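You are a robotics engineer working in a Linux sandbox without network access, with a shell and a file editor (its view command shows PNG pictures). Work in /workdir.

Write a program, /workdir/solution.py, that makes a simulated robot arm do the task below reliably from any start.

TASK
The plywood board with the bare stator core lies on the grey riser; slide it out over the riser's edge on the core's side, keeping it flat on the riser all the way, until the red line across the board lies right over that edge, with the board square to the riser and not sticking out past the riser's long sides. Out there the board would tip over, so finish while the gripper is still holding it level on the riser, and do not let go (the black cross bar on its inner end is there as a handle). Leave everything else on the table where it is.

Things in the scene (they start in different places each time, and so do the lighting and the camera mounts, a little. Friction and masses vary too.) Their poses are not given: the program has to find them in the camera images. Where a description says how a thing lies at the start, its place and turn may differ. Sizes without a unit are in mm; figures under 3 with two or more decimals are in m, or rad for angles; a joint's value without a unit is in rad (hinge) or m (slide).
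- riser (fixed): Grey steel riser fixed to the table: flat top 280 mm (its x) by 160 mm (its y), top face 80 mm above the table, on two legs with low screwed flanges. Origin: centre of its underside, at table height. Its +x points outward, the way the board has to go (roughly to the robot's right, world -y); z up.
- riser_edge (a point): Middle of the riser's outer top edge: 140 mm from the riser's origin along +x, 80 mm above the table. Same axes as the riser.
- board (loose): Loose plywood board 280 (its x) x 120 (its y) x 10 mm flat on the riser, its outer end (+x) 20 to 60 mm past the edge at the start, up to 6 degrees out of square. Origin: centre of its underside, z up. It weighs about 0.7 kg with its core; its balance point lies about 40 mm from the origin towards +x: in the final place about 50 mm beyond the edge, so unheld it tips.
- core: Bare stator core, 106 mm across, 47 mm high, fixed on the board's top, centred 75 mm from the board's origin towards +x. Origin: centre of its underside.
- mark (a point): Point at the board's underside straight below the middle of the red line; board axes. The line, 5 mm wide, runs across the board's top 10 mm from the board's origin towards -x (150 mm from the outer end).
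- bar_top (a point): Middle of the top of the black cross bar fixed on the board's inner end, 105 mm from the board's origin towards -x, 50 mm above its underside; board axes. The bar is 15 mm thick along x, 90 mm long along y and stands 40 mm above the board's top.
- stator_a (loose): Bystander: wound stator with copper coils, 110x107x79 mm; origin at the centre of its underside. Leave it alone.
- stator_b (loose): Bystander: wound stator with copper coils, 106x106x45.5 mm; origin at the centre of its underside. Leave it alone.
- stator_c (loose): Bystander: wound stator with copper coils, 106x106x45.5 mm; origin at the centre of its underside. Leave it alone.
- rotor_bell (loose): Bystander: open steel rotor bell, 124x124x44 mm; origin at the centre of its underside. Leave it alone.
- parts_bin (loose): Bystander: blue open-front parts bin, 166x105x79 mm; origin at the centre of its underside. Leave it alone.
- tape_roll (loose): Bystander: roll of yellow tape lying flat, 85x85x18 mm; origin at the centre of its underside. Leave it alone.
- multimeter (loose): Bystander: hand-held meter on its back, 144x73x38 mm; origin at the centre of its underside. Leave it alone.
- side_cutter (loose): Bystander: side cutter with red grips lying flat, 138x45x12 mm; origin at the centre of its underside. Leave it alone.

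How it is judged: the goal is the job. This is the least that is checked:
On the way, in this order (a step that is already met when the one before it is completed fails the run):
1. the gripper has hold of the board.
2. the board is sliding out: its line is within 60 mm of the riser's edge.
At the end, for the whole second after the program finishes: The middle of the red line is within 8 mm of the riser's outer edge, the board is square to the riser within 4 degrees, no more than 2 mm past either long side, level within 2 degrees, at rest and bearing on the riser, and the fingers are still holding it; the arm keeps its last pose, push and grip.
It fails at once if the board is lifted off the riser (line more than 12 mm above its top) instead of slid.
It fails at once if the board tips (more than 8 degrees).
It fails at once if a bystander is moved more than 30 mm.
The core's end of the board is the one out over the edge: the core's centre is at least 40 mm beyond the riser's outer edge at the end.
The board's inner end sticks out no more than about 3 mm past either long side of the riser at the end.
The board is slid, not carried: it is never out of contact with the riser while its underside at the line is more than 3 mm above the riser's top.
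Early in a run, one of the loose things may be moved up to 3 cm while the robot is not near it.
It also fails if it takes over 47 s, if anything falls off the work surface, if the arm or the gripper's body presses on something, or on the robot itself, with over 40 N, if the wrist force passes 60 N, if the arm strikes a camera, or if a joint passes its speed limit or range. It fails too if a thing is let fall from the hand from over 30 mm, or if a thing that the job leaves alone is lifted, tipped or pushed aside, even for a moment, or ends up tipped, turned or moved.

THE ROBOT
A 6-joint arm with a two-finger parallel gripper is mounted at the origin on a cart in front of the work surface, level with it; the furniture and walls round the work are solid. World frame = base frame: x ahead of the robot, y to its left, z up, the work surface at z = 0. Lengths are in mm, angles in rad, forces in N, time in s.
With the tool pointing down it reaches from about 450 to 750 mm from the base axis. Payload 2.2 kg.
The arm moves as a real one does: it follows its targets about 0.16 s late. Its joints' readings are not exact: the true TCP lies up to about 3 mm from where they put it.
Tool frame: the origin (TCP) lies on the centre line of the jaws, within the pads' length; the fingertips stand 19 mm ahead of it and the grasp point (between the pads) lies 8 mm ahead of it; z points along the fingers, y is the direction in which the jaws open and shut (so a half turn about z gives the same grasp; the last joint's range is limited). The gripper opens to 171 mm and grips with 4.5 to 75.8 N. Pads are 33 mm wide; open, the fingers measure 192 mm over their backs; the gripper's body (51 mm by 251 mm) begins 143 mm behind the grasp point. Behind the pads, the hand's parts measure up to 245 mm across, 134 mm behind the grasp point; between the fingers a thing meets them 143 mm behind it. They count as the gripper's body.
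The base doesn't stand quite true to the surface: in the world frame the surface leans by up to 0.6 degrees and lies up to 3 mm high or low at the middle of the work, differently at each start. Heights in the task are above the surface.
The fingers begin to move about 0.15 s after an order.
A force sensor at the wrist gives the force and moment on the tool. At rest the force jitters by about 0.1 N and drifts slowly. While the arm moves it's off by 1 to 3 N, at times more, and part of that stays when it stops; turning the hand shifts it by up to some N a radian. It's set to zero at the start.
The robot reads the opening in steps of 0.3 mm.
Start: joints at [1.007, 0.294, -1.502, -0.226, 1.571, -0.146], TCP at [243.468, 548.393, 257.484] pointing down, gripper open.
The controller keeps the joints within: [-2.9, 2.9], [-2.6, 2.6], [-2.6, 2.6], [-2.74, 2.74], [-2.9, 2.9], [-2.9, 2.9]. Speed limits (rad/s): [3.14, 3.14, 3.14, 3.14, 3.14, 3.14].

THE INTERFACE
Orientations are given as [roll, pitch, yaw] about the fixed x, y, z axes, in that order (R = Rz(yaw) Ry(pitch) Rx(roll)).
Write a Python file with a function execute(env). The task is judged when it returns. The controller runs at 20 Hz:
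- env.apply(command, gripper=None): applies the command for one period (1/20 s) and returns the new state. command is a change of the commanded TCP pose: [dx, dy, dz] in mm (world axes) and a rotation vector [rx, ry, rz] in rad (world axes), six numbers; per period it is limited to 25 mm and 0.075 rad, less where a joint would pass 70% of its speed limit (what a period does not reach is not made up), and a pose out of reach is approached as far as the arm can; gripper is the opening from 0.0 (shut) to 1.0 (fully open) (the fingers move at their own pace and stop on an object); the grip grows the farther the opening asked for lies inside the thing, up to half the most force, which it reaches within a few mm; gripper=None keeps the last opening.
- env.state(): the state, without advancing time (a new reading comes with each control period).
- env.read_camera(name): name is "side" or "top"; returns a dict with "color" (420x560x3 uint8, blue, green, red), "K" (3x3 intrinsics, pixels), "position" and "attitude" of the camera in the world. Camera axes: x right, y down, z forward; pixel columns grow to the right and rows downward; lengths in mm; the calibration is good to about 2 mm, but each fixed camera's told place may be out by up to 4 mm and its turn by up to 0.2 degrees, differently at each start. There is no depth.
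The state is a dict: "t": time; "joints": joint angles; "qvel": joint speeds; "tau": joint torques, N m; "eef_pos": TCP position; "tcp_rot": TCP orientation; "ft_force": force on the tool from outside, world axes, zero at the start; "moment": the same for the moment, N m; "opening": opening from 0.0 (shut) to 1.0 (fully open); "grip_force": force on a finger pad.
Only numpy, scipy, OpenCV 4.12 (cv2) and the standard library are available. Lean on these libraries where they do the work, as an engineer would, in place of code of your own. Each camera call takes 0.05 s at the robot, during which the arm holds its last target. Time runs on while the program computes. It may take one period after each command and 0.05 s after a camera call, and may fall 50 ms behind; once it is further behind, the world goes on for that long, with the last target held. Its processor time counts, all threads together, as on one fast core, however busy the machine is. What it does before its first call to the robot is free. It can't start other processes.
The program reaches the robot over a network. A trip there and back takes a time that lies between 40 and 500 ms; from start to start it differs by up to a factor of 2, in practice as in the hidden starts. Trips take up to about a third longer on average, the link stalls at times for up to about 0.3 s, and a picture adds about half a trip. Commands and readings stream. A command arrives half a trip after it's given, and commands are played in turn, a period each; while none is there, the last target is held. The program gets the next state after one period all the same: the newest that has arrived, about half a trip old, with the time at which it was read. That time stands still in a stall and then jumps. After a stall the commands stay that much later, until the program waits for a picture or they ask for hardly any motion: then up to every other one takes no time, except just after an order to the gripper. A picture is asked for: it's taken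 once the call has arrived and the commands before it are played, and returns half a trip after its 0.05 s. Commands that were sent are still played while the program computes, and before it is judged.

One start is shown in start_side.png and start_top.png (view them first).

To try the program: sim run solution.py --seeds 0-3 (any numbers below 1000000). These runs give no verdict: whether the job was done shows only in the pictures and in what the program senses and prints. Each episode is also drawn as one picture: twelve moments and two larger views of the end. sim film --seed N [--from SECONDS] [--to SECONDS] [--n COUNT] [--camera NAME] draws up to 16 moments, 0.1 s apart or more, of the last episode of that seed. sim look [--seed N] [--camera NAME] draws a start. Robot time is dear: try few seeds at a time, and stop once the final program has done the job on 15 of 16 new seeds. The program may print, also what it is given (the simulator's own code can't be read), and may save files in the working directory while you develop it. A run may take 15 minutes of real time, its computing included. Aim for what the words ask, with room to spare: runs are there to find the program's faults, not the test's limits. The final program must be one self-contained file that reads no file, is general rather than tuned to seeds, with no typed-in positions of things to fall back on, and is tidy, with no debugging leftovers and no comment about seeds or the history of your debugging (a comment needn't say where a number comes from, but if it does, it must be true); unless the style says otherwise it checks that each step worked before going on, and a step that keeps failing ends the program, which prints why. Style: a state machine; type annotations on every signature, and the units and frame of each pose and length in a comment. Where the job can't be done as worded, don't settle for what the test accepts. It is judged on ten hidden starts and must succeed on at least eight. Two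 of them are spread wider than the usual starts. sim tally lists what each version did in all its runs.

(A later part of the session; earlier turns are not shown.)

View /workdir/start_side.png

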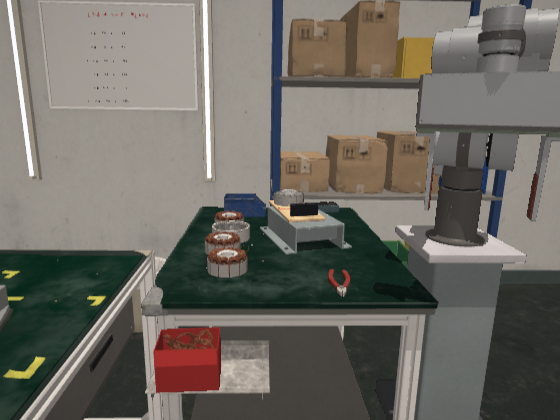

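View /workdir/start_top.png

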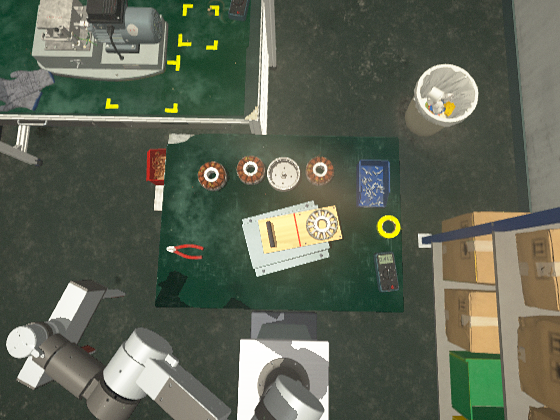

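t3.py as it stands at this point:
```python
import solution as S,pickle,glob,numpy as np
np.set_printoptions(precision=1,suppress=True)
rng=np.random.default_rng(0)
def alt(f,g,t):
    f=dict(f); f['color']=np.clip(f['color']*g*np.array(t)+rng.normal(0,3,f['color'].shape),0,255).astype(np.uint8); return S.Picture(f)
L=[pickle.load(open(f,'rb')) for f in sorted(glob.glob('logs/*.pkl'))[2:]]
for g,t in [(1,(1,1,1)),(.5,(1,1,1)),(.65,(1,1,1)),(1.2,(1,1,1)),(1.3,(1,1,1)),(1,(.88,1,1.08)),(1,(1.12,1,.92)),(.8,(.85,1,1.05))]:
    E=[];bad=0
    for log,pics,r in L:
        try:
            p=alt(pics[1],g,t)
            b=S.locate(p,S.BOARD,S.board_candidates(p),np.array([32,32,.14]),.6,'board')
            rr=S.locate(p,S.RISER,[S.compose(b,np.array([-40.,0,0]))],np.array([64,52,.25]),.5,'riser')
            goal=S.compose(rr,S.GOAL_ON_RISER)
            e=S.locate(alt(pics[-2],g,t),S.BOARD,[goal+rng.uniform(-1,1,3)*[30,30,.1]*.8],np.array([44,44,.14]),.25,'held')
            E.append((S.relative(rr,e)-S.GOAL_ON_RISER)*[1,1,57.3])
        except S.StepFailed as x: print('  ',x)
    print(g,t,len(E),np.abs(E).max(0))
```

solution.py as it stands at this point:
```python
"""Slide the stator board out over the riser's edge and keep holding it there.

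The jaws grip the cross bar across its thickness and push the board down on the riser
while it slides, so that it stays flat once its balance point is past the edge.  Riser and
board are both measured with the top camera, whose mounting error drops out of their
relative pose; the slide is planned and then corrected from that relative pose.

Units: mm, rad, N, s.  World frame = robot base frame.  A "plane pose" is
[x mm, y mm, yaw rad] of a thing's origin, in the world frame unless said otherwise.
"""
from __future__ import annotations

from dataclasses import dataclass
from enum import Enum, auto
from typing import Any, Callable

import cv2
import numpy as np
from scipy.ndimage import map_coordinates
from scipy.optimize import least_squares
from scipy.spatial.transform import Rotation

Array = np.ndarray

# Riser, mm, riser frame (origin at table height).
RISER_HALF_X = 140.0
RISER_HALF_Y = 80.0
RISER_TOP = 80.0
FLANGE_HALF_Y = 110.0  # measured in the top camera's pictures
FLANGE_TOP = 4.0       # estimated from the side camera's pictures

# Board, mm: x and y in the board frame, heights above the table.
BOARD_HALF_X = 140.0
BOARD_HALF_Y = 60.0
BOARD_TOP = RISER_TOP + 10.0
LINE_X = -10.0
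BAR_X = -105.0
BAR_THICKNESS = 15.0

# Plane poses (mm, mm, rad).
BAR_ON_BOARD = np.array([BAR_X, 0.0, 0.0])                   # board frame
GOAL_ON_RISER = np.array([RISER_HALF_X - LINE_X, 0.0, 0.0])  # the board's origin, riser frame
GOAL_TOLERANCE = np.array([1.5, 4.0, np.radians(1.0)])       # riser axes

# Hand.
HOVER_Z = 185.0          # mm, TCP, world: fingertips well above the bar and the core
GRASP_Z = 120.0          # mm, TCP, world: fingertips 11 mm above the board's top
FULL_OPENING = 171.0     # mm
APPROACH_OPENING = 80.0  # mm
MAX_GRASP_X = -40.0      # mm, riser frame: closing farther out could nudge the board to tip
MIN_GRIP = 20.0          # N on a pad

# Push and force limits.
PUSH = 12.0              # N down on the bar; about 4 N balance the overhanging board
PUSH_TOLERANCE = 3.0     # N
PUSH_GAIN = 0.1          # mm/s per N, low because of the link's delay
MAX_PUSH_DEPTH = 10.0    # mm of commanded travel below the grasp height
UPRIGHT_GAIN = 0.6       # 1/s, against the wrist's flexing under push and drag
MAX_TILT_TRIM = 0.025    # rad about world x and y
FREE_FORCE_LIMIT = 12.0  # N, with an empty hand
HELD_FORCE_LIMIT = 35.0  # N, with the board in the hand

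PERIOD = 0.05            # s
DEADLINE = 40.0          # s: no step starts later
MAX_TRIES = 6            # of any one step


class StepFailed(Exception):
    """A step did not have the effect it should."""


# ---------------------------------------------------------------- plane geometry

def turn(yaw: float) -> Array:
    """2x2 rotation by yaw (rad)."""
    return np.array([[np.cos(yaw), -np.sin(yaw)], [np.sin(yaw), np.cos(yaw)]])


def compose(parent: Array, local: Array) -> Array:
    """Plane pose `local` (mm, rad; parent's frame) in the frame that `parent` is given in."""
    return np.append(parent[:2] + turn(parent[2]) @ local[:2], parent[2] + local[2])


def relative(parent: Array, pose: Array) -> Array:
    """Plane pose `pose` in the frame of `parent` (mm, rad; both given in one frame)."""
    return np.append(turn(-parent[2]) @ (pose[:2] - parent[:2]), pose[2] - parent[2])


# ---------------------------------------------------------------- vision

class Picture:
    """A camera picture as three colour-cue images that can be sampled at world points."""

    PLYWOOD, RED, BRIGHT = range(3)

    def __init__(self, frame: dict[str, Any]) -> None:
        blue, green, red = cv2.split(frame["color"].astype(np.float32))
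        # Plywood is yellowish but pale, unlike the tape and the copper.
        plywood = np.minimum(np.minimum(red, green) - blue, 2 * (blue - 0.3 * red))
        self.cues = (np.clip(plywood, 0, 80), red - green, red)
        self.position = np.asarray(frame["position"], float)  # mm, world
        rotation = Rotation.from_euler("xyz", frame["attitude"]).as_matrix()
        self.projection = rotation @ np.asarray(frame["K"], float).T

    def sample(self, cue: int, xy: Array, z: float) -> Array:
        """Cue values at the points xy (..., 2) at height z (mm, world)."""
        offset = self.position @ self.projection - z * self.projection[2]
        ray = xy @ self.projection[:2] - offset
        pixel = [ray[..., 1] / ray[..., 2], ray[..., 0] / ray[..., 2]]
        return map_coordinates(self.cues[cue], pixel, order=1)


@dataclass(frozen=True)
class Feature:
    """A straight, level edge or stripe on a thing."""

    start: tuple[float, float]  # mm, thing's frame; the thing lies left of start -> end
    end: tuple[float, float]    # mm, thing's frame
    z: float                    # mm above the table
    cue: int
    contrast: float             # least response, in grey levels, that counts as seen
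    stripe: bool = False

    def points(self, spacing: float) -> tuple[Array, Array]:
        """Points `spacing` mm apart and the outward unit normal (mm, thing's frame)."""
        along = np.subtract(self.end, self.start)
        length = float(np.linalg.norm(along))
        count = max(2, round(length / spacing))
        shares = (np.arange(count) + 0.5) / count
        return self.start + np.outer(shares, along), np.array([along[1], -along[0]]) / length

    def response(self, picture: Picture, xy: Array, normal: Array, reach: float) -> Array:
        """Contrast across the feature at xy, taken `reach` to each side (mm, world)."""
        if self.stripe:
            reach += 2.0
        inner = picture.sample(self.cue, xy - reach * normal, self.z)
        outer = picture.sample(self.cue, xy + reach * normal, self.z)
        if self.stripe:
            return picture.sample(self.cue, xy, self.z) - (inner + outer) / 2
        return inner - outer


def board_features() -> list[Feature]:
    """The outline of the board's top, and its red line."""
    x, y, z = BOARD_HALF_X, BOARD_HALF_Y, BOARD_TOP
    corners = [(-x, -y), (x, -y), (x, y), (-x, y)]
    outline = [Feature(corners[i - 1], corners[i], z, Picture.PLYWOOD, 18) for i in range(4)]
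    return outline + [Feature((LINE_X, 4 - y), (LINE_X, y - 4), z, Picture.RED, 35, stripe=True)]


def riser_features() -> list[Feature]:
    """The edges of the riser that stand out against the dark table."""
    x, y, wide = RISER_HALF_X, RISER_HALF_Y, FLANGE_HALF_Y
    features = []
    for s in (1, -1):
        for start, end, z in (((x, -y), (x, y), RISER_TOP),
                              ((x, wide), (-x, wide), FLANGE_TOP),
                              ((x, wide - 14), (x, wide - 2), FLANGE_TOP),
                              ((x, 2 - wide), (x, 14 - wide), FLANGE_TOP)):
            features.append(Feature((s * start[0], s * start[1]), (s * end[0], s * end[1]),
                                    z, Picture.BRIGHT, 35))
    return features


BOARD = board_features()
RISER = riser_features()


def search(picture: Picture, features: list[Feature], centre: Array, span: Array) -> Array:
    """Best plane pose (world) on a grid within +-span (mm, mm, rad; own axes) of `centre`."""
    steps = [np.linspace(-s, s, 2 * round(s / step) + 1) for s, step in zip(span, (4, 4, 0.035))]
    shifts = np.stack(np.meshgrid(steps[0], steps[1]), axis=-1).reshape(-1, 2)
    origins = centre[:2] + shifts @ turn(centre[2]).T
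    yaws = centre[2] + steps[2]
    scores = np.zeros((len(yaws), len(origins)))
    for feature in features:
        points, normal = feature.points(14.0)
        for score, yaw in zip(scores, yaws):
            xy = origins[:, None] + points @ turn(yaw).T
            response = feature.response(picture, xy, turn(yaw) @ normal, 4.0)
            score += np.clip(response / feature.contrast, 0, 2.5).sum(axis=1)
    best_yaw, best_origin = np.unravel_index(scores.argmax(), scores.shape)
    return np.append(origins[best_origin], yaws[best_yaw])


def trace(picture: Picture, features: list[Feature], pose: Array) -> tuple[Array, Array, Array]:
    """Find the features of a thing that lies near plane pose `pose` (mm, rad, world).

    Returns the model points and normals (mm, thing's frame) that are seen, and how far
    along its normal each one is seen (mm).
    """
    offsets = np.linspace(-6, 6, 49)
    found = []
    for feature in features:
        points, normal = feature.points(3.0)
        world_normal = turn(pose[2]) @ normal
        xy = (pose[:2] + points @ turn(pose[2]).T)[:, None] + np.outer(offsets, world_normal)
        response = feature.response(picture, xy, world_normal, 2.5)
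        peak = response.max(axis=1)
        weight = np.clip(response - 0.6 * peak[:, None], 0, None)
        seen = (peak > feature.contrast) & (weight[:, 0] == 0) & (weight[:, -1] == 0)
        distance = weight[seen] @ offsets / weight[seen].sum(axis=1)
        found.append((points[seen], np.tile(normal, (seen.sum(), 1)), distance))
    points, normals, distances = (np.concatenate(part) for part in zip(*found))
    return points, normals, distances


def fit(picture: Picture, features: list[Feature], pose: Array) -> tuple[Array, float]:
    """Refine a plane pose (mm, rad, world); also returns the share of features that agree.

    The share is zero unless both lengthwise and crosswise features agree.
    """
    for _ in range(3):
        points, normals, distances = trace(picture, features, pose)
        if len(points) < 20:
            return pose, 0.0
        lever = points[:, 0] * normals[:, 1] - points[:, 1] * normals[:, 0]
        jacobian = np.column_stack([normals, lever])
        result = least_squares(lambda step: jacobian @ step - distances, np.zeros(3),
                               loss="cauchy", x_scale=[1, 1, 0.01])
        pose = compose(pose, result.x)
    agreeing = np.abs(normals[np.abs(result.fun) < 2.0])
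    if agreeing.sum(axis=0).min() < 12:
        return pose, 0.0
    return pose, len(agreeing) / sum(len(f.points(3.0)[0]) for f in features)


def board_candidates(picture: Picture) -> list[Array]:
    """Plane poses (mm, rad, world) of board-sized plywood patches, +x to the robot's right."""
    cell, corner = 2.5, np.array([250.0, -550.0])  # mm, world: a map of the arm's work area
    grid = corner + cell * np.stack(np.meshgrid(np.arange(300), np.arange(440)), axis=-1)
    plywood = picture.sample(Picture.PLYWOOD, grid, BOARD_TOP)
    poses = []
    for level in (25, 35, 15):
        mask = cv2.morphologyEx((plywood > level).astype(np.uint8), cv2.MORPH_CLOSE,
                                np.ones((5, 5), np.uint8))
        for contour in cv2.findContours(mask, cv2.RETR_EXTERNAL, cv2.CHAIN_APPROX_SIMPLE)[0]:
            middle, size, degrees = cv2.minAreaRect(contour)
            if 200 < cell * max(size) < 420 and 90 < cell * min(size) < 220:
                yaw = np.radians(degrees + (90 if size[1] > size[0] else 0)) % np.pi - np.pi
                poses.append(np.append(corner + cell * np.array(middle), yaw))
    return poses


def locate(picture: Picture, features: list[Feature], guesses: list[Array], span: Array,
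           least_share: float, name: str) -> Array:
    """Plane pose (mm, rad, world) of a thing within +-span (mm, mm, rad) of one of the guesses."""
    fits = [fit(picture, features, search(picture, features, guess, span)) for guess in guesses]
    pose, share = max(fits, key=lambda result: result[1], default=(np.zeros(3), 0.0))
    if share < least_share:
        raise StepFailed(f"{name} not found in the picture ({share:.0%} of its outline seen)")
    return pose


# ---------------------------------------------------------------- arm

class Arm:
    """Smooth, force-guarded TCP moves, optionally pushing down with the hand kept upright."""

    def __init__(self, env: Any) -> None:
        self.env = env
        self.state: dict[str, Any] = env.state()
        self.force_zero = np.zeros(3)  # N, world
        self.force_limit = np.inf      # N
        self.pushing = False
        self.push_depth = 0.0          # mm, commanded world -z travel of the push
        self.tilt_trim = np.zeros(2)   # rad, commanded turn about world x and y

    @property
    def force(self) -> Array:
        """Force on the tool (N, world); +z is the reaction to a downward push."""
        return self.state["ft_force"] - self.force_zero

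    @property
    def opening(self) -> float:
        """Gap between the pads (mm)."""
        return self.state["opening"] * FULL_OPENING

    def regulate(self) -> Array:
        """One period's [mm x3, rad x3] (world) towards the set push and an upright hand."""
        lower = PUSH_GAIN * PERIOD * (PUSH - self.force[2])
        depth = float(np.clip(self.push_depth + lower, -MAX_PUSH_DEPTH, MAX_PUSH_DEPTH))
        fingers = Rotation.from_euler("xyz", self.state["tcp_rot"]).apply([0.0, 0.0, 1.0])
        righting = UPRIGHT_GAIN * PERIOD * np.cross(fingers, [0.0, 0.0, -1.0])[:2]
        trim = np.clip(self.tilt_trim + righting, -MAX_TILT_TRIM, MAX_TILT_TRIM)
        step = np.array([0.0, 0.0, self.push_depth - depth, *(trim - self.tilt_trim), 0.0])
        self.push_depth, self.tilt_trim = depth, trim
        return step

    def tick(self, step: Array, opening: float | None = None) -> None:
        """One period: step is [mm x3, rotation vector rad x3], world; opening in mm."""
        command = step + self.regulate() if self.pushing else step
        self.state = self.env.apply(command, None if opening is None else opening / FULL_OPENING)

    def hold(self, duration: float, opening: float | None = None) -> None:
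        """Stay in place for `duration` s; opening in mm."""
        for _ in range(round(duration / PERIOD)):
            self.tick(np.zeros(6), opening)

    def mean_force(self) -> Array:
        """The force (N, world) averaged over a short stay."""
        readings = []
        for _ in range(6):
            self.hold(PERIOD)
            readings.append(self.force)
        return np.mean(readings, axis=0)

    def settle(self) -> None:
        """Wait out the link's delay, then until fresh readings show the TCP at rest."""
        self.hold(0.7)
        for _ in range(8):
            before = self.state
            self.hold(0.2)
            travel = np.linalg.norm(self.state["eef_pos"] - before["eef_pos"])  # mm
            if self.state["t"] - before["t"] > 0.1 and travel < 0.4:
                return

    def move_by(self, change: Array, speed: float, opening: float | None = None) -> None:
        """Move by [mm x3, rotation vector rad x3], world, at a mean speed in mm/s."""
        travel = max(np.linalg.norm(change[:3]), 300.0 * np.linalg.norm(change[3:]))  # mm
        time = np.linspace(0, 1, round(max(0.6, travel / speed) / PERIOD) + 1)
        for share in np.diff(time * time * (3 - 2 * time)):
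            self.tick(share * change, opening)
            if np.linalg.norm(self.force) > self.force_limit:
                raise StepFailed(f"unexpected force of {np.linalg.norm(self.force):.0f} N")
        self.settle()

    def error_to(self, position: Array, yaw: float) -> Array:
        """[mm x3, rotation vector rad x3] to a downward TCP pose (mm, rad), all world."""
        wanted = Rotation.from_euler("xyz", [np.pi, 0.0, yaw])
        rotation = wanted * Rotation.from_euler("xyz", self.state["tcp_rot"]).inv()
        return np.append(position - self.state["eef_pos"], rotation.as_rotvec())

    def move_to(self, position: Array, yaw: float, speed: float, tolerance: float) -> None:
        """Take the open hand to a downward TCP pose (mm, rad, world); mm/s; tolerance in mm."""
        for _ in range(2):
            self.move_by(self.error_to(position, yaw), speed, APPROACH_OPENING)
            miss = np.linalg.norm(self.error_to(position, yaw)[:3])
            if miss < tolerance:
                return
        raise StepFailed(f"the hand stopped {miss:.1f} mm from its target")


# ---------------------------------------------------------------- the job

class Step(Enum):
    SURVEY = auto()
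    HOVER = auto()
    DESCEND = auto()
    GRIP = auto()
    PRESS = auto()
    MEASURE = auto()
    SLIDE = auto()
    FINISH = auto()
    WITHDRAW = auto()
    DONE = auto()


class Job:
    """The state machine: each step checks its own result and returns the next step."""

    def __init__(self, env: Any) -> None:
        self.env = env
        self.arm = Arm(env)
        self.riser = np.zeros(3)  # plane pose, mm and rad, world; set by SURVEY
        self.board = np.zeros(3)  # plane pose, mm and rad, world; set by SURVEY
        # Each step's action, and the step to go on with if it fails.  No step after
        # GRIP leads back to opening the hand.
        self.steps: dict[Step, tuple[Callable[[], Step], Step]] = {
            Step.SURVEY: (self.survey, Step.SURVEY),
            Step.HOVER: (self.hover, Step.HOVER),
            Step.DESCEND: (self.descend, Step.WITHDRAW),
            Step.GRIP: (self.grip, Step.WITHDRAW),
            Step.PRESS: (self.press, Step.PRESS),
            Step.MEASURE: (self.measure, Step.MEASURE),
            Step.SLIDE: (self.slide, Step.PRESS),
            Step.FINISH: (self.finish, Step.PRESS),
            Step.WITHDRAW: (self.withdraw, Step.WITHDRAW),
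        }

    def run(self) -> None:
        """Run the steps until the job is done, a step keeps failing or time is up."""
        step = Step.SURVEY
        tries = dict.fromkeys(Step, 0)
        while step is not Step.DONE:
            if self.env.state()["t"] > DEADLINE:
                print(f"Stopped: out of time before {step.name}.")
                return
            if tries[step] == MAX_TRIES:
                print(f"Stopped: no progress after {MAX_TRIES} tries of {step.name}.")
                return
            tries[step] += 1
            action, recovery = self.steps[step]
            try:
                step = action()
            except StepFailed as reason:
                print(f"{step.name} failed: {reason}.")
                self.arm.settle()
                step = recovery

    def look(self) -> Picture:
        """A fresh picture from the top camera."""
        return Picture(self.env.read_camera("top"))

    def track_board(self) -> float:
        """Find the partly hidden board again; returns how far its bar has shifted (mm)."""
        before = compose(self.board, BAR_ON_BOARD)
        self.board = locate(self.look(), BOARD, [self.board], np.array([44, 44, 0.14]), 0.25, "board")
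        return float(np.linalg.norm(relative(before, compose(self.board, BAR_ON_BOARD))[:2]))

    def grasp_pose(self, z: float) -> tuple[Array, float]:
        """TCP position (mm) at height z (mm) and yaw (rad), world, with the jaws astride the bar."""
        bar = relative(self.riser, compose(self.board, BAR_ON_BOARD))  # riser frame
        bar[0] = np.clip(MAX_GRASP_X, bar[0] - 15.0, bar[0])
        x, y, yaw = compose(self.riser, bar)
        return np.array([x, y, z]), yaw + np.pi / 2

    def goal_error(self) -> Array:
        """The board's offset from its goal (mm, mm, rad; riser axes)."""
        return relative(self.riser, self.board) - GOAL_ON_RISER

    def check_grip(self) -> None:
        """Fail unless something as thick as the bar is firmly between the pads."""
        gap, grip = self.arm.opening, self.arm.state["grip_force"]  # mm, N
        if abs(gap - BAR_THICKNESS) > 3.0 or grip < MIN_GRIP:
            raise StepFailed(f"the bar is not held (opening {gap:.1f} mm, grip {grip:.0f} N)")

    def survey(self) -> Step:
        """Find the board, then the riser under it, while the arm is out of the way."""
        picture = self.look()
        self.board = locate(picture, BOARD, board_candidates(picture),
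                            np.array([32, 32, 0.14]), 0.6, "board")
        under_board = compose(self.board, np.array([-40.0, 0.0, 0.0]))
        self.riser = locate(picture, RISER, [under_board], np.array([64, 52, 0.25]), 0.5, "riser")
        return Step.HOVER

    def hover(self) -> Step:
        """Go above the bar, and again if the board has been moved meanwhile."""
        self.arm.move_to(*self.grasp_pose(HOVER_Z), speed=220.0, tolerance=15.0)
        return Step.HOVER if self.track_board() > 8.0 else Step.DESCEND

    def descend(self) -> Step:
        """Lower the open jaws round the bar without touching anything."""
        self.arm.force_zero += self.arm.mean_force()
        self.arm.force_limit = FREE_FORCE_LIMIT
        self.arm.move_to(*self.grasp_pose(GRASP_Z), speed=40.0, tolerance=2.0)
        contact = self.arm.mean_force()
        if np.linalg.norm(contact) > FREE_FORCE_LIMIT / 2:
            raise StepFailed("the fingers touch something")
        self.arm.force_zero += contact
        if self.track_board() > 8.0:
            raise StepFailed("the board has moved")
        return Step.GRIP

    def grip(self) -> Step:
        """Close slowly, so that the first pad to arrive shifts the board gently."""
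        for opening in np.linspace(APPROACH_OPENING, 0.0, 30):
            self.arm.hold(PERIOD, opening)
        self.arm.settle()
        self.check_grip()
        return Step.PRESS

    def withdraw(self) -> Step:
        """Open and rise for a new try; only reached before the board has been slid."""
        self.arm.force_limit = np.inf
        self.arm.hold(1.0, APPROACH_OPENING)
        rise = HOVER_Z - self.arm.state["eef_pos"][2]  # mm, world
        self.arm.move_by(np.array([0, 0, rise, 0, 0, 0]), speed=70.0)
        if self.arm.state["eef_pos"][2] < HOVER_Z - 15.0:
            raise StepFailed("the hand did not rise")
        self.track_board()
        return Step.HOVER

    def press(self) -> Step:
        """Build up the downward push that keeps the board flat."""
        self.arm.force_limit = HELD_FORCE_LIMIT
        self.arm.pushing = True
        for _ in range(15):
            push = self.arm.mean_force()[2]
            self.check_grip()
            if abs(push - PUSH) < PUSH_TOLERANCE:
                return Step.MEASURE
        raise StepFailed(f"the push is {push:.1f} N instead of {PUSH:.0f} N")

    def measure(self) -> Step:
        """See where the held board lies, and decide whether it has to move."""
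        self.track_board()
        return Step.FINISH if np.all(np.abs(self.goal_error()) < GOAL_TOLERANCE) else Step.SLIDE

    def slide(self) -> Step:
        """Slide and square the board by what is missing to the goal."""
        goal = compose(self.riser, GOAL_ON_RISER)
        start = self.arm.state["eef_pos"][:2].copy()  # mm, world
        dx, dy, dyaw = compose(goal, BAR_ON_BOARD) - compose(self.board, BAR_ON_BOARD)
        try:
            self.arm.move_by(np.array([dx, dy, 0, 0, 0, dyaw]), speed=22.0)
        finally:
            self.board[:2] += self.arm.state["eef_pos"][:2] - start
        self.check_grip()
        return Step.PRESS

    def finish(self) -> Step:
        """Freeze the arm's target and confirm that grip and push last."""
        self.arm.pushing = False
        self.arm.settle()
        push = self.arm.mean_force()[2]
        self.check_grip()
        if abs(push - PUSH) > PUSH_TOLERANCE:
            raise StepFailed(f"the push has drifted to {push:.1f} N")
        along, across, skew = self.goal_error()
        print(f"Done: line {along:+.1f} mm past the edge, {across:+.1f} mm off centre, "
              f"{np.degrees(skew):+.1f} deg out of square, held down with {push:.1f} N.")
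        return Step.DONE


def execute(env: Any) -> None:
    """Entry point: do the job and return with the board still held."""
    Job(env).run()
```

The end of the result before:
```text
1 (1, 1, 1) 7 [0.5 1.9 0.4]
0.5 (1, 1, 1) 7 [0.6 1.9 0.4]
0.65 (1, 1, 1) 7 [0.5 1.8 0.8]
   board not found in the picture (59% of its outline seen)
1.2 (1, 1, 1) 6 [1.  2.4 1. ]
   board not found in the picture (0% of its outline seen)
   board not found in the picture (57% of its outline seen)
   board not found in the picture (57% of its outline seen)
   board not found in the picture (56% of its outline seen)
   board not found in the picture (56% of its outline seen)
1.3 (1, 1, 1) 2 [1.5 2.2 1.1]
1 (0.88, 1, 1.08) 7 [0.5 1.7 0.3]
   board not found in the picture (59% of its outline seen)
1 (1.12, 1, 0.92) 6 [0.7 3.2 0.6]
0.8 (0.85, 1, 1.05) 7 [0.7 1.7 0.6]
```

```bash
cd /workdir; sed -i 's/Picture.PLYWOOD, 18)/Picture.PLYWOOD, 11)/; s/np.array(\[32, 32, 0.14\]), 0.6, "board"/np.array([32, 32, 0.14]), 0.45, "board"/; s/for level in (25, 35, 15)/for level in (40, 25, 15, 8)/' solution.py; sed -i 's/,.6,/,.45,/' t3.py; python3 t3.py
cat > fault.txt <<'E'

_survey=Job.survey
def survey(self):
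    r=_survey(self); self.board=compose(self.board,np.array([-21.,21.,0.06])); return r
Job.survey=survey
MAX_GRASP_X=-200.
_grip=Job.grip; _n=[0]
def grip(self):
    r=_grip(self); _n[0]+=1
    if _n[0]==1: raise StepFailed('injected')
    return r
Job.grip=grip
E
cat solution.py fault.txt wrap.txt > dev.py; sim run dev.py --seeds 9
```

```text
1 (1, 1, 1) 7 [0.5 2.  0.4]
0.5 (1, 1, 1) 7 [0.6 1.7 0.4]
0.65 (1, 1, 1) 7 [0.5 1.8 0.7]
1.2 (1, 1, 1) 7 [0.9 2.3 1.3]
   held not found in the picture (21% of its outline seen)
   held not found in the picture (24% of its outline seen)
1.3 (1, 1, 1) 5 [1.6 2.3 1.2]
1 (0.88, 1, 1.08) 7 [0.4 1.6 0.4]
1 (1.12, 1, 0.92) 7 [0.5 2.5 0.6]
0.8 (0.85, 1, 1.05) 7 [0.6 1.8 0.5]
seed 9: ran (37.55 s, 0.22 s of it while the program computed)
  peaks (forces smoothed over 0.04 s; joint_speed as a share of its limit): {'wrist_N': 13.17, 'joint_speed': 0.2}
  printed:
    SURVEY 0.6 [25.7 27.5  8.3] [0. 0. 0.] 0.0 [0. 0.]
    HOVER 4.2 [48.5  8.5  4.7] [-0.1 -0.3 -0.4] 0.0 [0. 0.]
    HOVER 5.9 [48.7  8.6  4.6] [-0.1 -0.3 -0.2] 0.0 [0. 0.]
    DESCEND 9.3 [48.5  8.6  4.7] [-0.   0.  -0.1] 0.0 [0. 0.]
    GRIP failed: injected.
    WITHDRAW 15.7 [33.8  6.8  4.3] [ 0.3 -0.   0.1] 0.0 [0. 0.]
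    HOVER 17.4 [33.8  6.8  4.3] [ 0.2 -0.3  0. ] 0.0 [0. 0.]
    DESCEND 20.9 [33.6  6.8  4.3] [ 0.  -0.   0.1] 0.0 [0. 0.]
    GRIP 23.2 [33.6  6.8  4.3] [ 0.2 -1.1  0.2] 0.0 [0. 0.]
    PRESS 25.0 [33.6  6.8  4.3] [-3.6 -1.9  9.9] 1.2 [0.04 0.08]
    MEASURE 25.3 [18.5  5.7  3.8] [-3.6 -1.9  9.9] 1.2 [0.04 0.08]
    SLIDE 32.1 [146.4   9.8   3.8] [-1.5  4.6 12.2] 2.2 [-0.4   0.51]
    PRESS 32.4 [146.4   9.8   3.8] [-1.3  4.8 12.2] 2.2 [-0.4   0.52]
    MEASURE 32.7 [146.4   3.2   0.3] [-1.3  4.8 12.2] 2.2 [-0.4   0.52]
    SLIDE 34.2 [150.2   1.3   0.3] [ 1.7  4.3 11.1] 2.3 [-0.41  0.54]
    PRESS 34.5 [150.2   1.3   0.3] [ 1.7  4.2 11. ] 2.3 [-0.41  0.55]
    MEASURE 34.8 [150.1   1.    0.1] [ 1.7  4.2 11. ] 2.3 [-0.41  0.55]
    Done: line +0.1 mm past the edge, +1.0 mm off centre, +0.1 deg out of square, held down with 10.9 N.
    FINISH 36.0 [150.1   1.    0.1] [ 1.6  4.3 10.9] 2.3 [-0.41  0.55]
    [558.  17. -79.]
seed 9 drawn, picture: /workdir/pics/film_16_9.png
1 run
```

```bash
cd /workdir; python3 - <<'E'
s=open('solution.py').read()
s=s.replace('''        self.board = locate(self.look(), BOARD, [self.board], np.array([44, 44, 0.14]), 0.25, "board")
''','''        self.board = locate(self.look(), BOARD, [self.board],
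                            np.array([44, 44, 0.14]), 0.2, "board")
''')
s=s.replace("FLANGE_TOP = 4.0       # estimated from the side camera's pictures","FLANGE_TOP = 4.0       # an estimate; the fit hardly depends on it")
s=s.replace("FLANGE_HALF_Y = 110.0  # measured in the top camera's pictures","FLANGE_HALF_Y = 110.0  # checked against the top camera's pictures")
s=s.replace('''class Step(Enum):
''','''class Step(Enum):
    """The states of the job."""

''')
s=s.replace('''No step after
        # GRIP leads back to opening the hand.''','''Once GRIP has
        # succeeded, no path leads back to opening the hand.''')
s=s.replace('''"""TCP position (mm) at height z (mm) and yaw (rad), world, with the jaws astride the bar."""''','''"""TCP position (mm) at height z (mm) and yaw (rad), world, astride the bar."""''')
s=s.replace('''        bar[0] = np.clip(''','''        # A board that lies far out is drawn inward, by up to 15 mm, as the jaws close.
        bar[0] = np.clip(''')
open('solution.py','w').write(s)
E
sed -n 1,70p solution.py; awk 'length>100' solution.py; sim run solution.py --seeds 100-107
```

```text
"""Slide the stator board out over the riser's edge and keep holding it there.

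The jaws grip the cross bar across its thickness and push the board down on the riser
while it slides, so that it stays flat once its balance point is past the edge.  Riser and
board are both measured with the top camera, whose mounting error drops out of their
relative pose; the slide is planned and then corrected from that relative pose.

Units: mm, rad, N, s.  World frame = robot base frame.  A "plane pose" is
[x mm, y mm, yaw rad] of a thing's origin, in the world frame unless said otherwise.
"""
from __future__ import annotations

from dataclasses import dataclass
from enum import Enum, auto
from typing import Any, Callable

import cv2
import numpy as np
from scipy.ndimage import map_coordinates
from scipy.optimize import least_squares
from scipy.spatial.transform import Rotation

Array = np.ndarray

# Riser, mm, riser frame (origin at table height).
RISER_HALF_X = 140.0
RISER_HALF_Y = 80.0
RISER_TOP = 80.0
FLANGE_HALF_Y = 110.0  # checked against the top camera's pictures
FLANGE_TOP = 4.0       # an estimate; the fit hardly depends on it

# Board, mm: x and y in the board frame, heights above the table.
BOARD_HALF_X = 140.0
BOARD_HALF_Y = 60.0
BOARD_TOP = RISER_TOP + 10.0
LINE_X = -10.0
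BAR_X = -105.0
BAR_THICKNESS = 15.0

# Plane poses (mm, mm, rad).
BAR_ON_BOARD = np.array([BAR_X, 0.0, 0.0])                   # board frame
GOAL_ON_RISER = np.array([RISER_HALF_X - LINE_X, 0.0, 0.0])  # the board's origin, riser frame
GOAL_TOLERANCE = np.array([1.5, 4.0, np.radians(1.0)])       # riser axes

# Hand.
HOVER_Z = 185.0          # mm, TCP, world: fingertips well above the bar and the core
GRASP_Z = 120.0          # mm, TCP, world: fingertips 11 mm above the board's top
FULL_OPENING = 171.0     # mm
APPROACH_OPENING = 80.0  # mm
MAX_GRASP_X = -40.0      # mm, riser frame: closing farther out could nudge the board to tip
MIN_GRIP = 20.0          # N on a pad

# Push and force limits.
PUSH = 12.0              # N down on the bar; about 4 N balance the overhanging board
PUSH_TOLERANCE = 3.0     # N
PUSH_GAIN = 0.1          # mm/s per N, low because of the link's delay
MAX_PUSH_DEPTH = 10.0    # mm of commanded travel below the grasp height
UPRIGHT_GAIN = 0.6       # 1/s, against the wrist's flexing under push and drag
MAX_TILT_TRIM = 0.025    # rad about world x and y
FREE_FORCE_LIMIT = 12.0  # N, with an empty hand
HELD_FORCE_LIMIT = 35.0  # N, with the board in the hand

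PERIOD = 0.05            # s
DEADLINE = 40.0          # s: no step starts later
MAX_TRIES = 6            # of any one step


class StepFailed(Exception):
    """A step did not have the effect it should."""

seed 100: ran (21.47 s, 0.15 s of it while the program computed)
  peaks (forces smoothed over 0.04 s; joint_speed as a share of its limit): {'wrist_N': 13.92, 'joint_speed': 0.19}
  printed:
    Done: line +0.6 mm past the edge, +1.0 mm off centre, +0.1 deg out of square, held down with 9.9 N.
seed 101: ran (23.46 s, 0.12 s of it while the program computed)
  peaks (forces smoothed over 0.04 s; joint_speed as a share of its limit): {'wrist_N': 12.88, 'joint_speed': 0.19}
  printed:
    Done: line +0.3 mm past the edge, +0.4 mm off centre, +0.1 deg out of square, held down with 10.0 N.
seed 102: ran (23.47 s, 0.11 s of it while the program computed)
  peaks (forces smoothed over 0.04 s; joint_speed as a share of its limit): {'wrist_N': 11.53, 'joint_speed': 0.19}
  printed:
    Done: line -0.1 mm past the edge, +0.4 mm off centre, +0.0 deg out of square, held down with 9.8 N.
seed 103: ran (22.27 s, 0.33 s of it while the program computed)
  peaks (forces smoothed over 0.04 s; joint_speed as a share of its limit): {'wrist_N': 13.17, 'joint_speed': 0.2}
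  printed:
    Done: line +0.1 mm past the edge, +1.0 mm off centre, +0.1 deg out of square, held down with 10.4 N.
seed 104: ran (23.46 s, 0.19 s of it while the program computed)
  peaks (forces smoothed over 0.04 s; joint_speed as a share of its limit): {'wrist_N': 12.92, 'joint_speed': 0.19}
  printed:
    Done: line +0.1 mm past the edge, +0.9 mm off centre, +0.1 deg out of square, held down with 9.1 N.
seed 105: ran (23.7 s, 0.21 s of it while the program computed)
  peaks (forces smoothed over 0.04 s; joint_speed as a share of its limit): {'wrist_N': 14.53, 'joint_speed': 0.18}
  printed:
    Done: line +0.5 mm past the edge, +0.4 mm off centre, +0.1 deg out of square, held down with 10.1 N.
seed 106: ran (23.57 s, 0.2 s of it while the program computed)
  peaks (forces smoothed over 0.04 s; joint_speed as a share of its limit): {'wrist_N': 12.99, 'joint_speed': 0.21}
  printed:
    Done: line +0.2 mm past the edge, +0.9 mm off centre, +0.0 deg out of square, held down with 10.5 N.
seed 107: ran (22.2 s, 0.2 s of it while the program computed)
  peaks (forces smoothed over 0.04 s; joint_speed as a share of its limit): {'wrist_N': 13.54, 'joint_speed': 0.22}
  printed:
    Done: line +0.5 mm past the edge, +0.8 mm off centre, +0.1 deg out of square, held down with 10.4 N.
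seed 100 drawn, picture: /workdir/pics/film_24_100.png
seed 101 drawn, picture: /workdir/pics/film_24_101.png
seed 102 drawn, picture: /workdir/pics/film_24_102.png
seed 103 drawn, picture: /workdir/pics/film_24_103.png
seed 104 drawn, picture: /workdir/pics/film_24_104.png
seed 105 drawn, picture: /workdir/pics/film_24_105.png
seed 106 drawn, picture: /workdir/pics/film_24_106.png
seed 107 drawn, picture: /workdir/pics/film_24_107.png
8 run
```

```bash
cd /workdir; sim run solution.py --seeds 108-115 | grep -v drawn; python3 - <<'E'
import cv2,glob,numpy as np
for n,rg in (('e1',range(100,108)),('e2',range(108,116))):
    T=[]
    for s in rg:
        im=cv2.imread(glob.glob(f'pics/film_*_{s}.png')[0])[675:]
        a=cv2.resize(im[125:345,150:450],None,fx=1.8,fy=1.8,interpolation=cv2.INTER_CUBIC); b=cv2.resize(im[150:370,740:1000],None,fx=1.8,fy=1.8,interpolation=cv2.INTER_CUBIC)
        t=np.hstack([a,b]); cv2.putText(t,str(s),(5,20),0,.7,(0,255,255),2); T.append(t)
    cv2.imwrite(n+'.png',np.vstack([np.hstack(T[i:i+2]) for i in range(0,8,2)]))
E
sim tally
```

View /workdir/e1.png

View /workdir/e2.png

```text
seed 108: ran (22.57 s, 0.2 s of it while the program computed)
  peaks (forces smoothed over 0.04 s; joint_speed as a share of its limit): {'wrist_N': 13.38, 'joint_speed': 0.17}
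  printed:
    Done: line +0.4 mm past the edge, +0.6 mm off centre, +0.1 deg out of square, held down with 10.3 N.
seed 109: ran (22.4 s, 0.11 s of it while the program computed)
  peaks (forces smoothed over 0.04 s; joint_speed as a share of its limit): {'wrist_N': 12.43, 'joint_speed': 0.18}
  printed:
    Done: line +0.8 mm past the edge, +1.0 mm off centre, +0.1 deg out of square, held down with 10.1 N.
seed 110: ran (24.44 s, 0.11 s of it while the program computed)
  peaks (forces smoothed over 0.04 s; joint_speed as a share of its limit): {'wrist_N': 11.59, 'joint_speed': 0.17}
  printed:
    Done: line -0.3 mm past the edge, +1.1 mm off centre, +0.2 deg out of square, held down with 9.5 N.
seed 111: ran (22.32 s, 0.25 s of it while the program computed)
  peaks (forces smoothed over 0.04 s; joint_speed as a share of its limit): {'wrist_N': 14.6, 'joint_speed': 0.2}
  printed:
    Done: line +0.2 mm past the edge, +0.5 mm off centre, +0.1 deg out of square, held down with 12.2 N.
seed 112: ran (24.63 s, 0.21 s of it while the program computed)
  peaks (forces smoothed over 0.04 s; joint_speed as a share of its limit): {'wrist_N': 13.76, 'joint_speed': 0.18}
  printed:
    Done: line +0.2 mm past the edge, +0.7 mm off centre, +0.3 deg out of square, held down with 10.0 N.
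seed 113: ran (23.55 s, 0.2 s of it while the program computed)
  peaks (forces smoothed over 0.04 s; joint_speed as a share of its limit): {'wrist_N': 13.57, 'joint_speed': 0.23}
  printed:
    Done: line +0.2 mm past the edge, +0.6 mm off centre, +0.1 deg out of square, held down with 10.5 N.
seed 114: ran (22.02 s, 0.19 s of it while the program computed)
  peaks (forces smoothed over 0.04 s; joint_speed as a share of its limit): {'wrist_N': 14.43, 'joint_speed': 0.21}
  printed:
    Done: line +0.7 mm past the edge, +0.3 mm off centre, +0.2 deg out of square, held down with 10.9 N.
seed 115: ran (24.38 s, 0.2 s of it while the program computed)
  peaks (forces smoothed over 0.04 s; joint_speed as a share of its limit): {'wrist_N': 12.42, 'joint_speed': 0.17}
  printed:
    Done: line +0.0 mm past the edge, +1.0 mm off centre, +0.0 deg out of square, held down with 10.7 N.
8 run
version 1, grab.py: 6 runs, on seeds 0-5; peak wrist force 0 N, highest fall 0 mm, largest shift of a thing to be left alone 0 mm
version 2, exp.py: 2 runs, on seeds 0-1; peak wrist force 17 N, highest fall 0 mm, largest shift of a thing to be left alone 0 mm
version 3, dev.py: 4 runs, on seeds 2,4,6-7; peak wrist force 13 N, highest fall 0 mm, largest shift of a thing to be left alone 0 mm
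version 4, dev.py: 3 runs, on seeds 4,7-8; peak wrist force 14 N, highest fall 0 mm, largest shift of a thing to be left alone 0 mm
version 5, dev.py: 1 runs, on seeds 9; peak wrist force 13 N, highest fall 0 mm, largest shift of a thing to be left alone 0 mm
version 6, solution.py as it stands: 16 runs, on seeds 100-115; peak wrist force 15 N, highest fall 0 mm, largest shift of a thing to be left alone 0 mm
```

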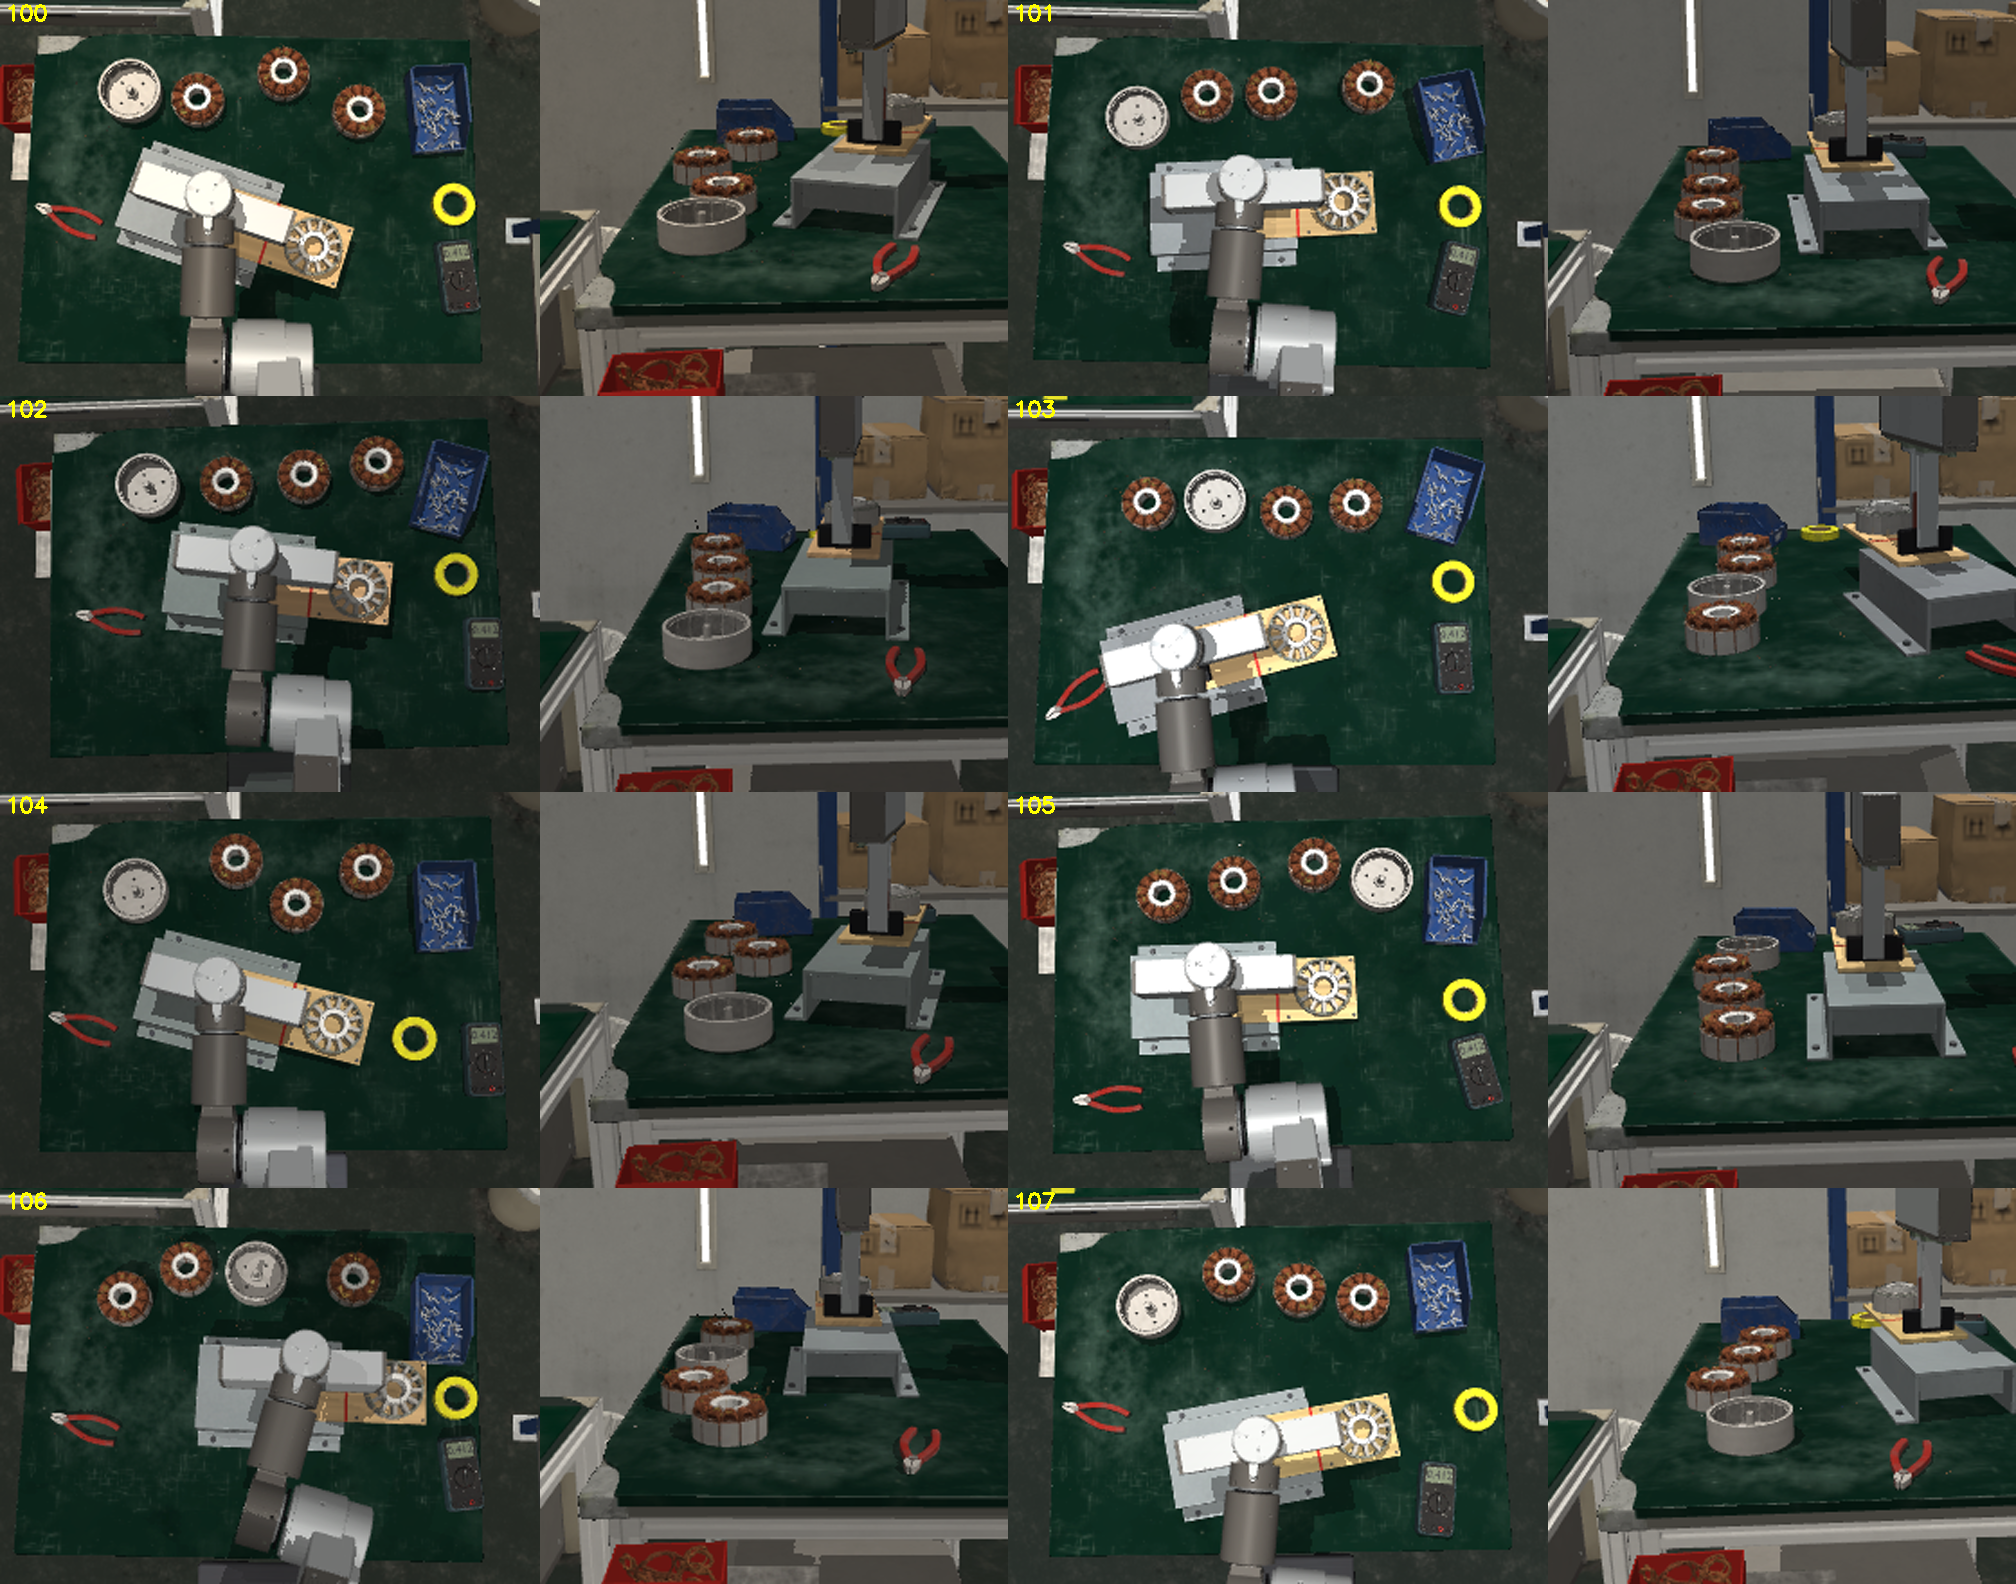

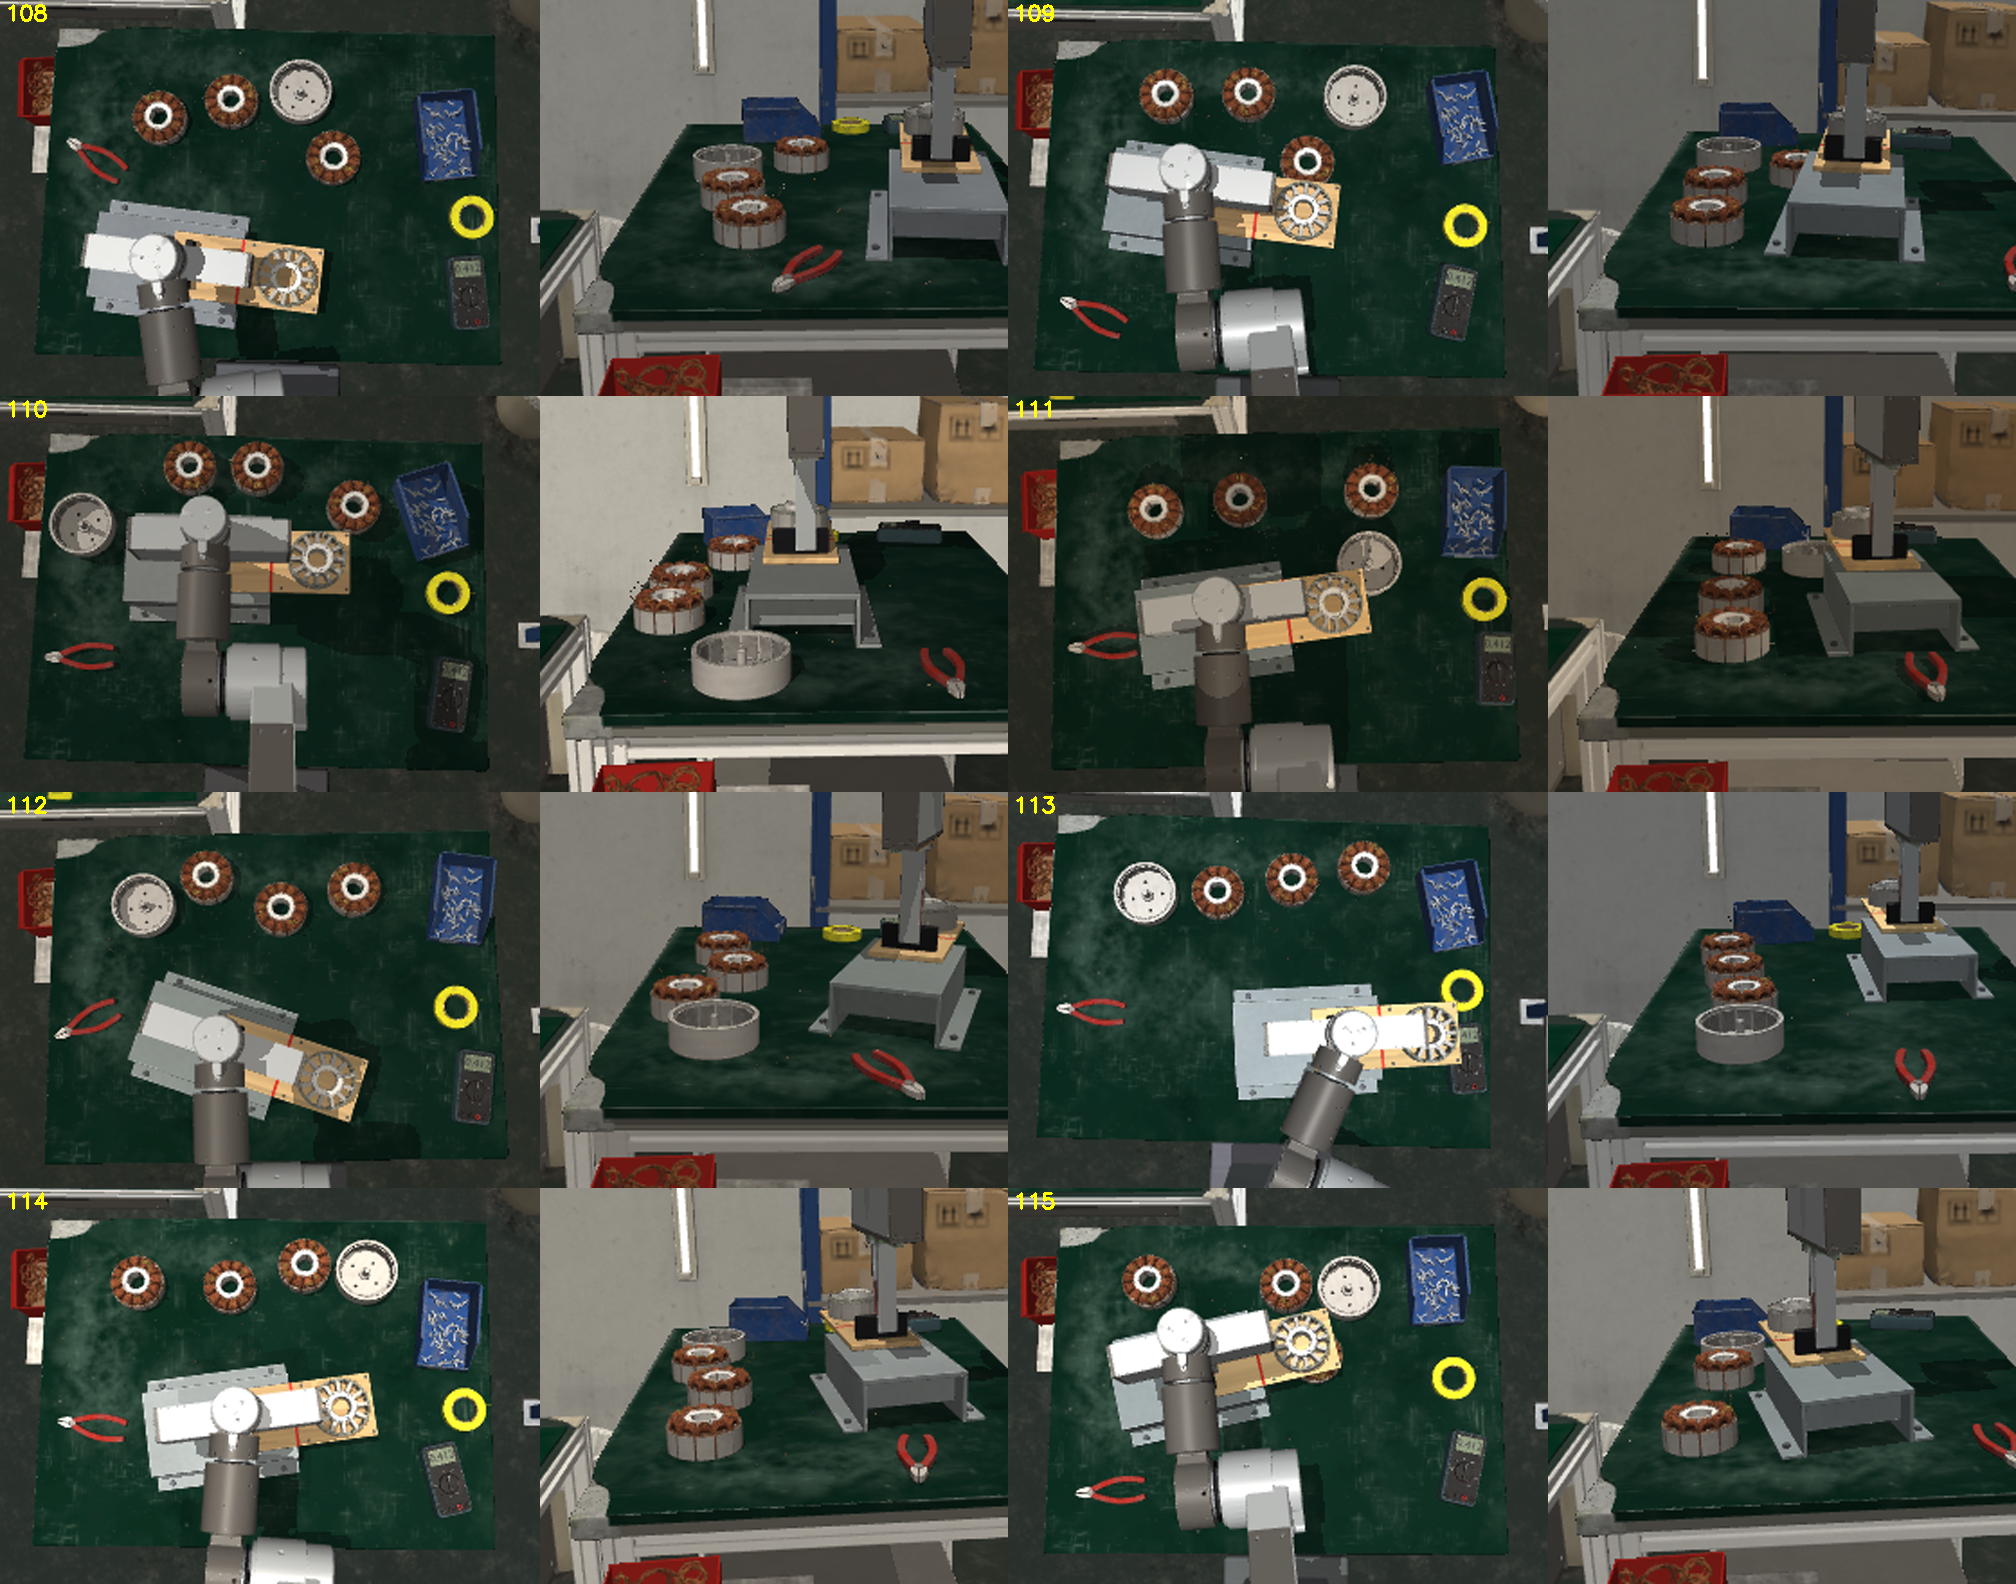

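```bash
cd /workdir; rm -rf data logs __pycache__ grab.py view.py vis.py t1.py t2.py t3.py percep.py exp.py show.py ends.py dev.py wrap.txt fault.txt o.txt t.png t0.png s.png e1.png e2.png; ls; sim tally | tail -1
```

```text
pics
solution.py
start_side.png
start_top.png
version 6, solution.py as it stands: 16 runs, on seeds 100-115; peak wrist force 15 N, highest fall 0 mm, largest shift of a thing to be left alone 0 mm
```

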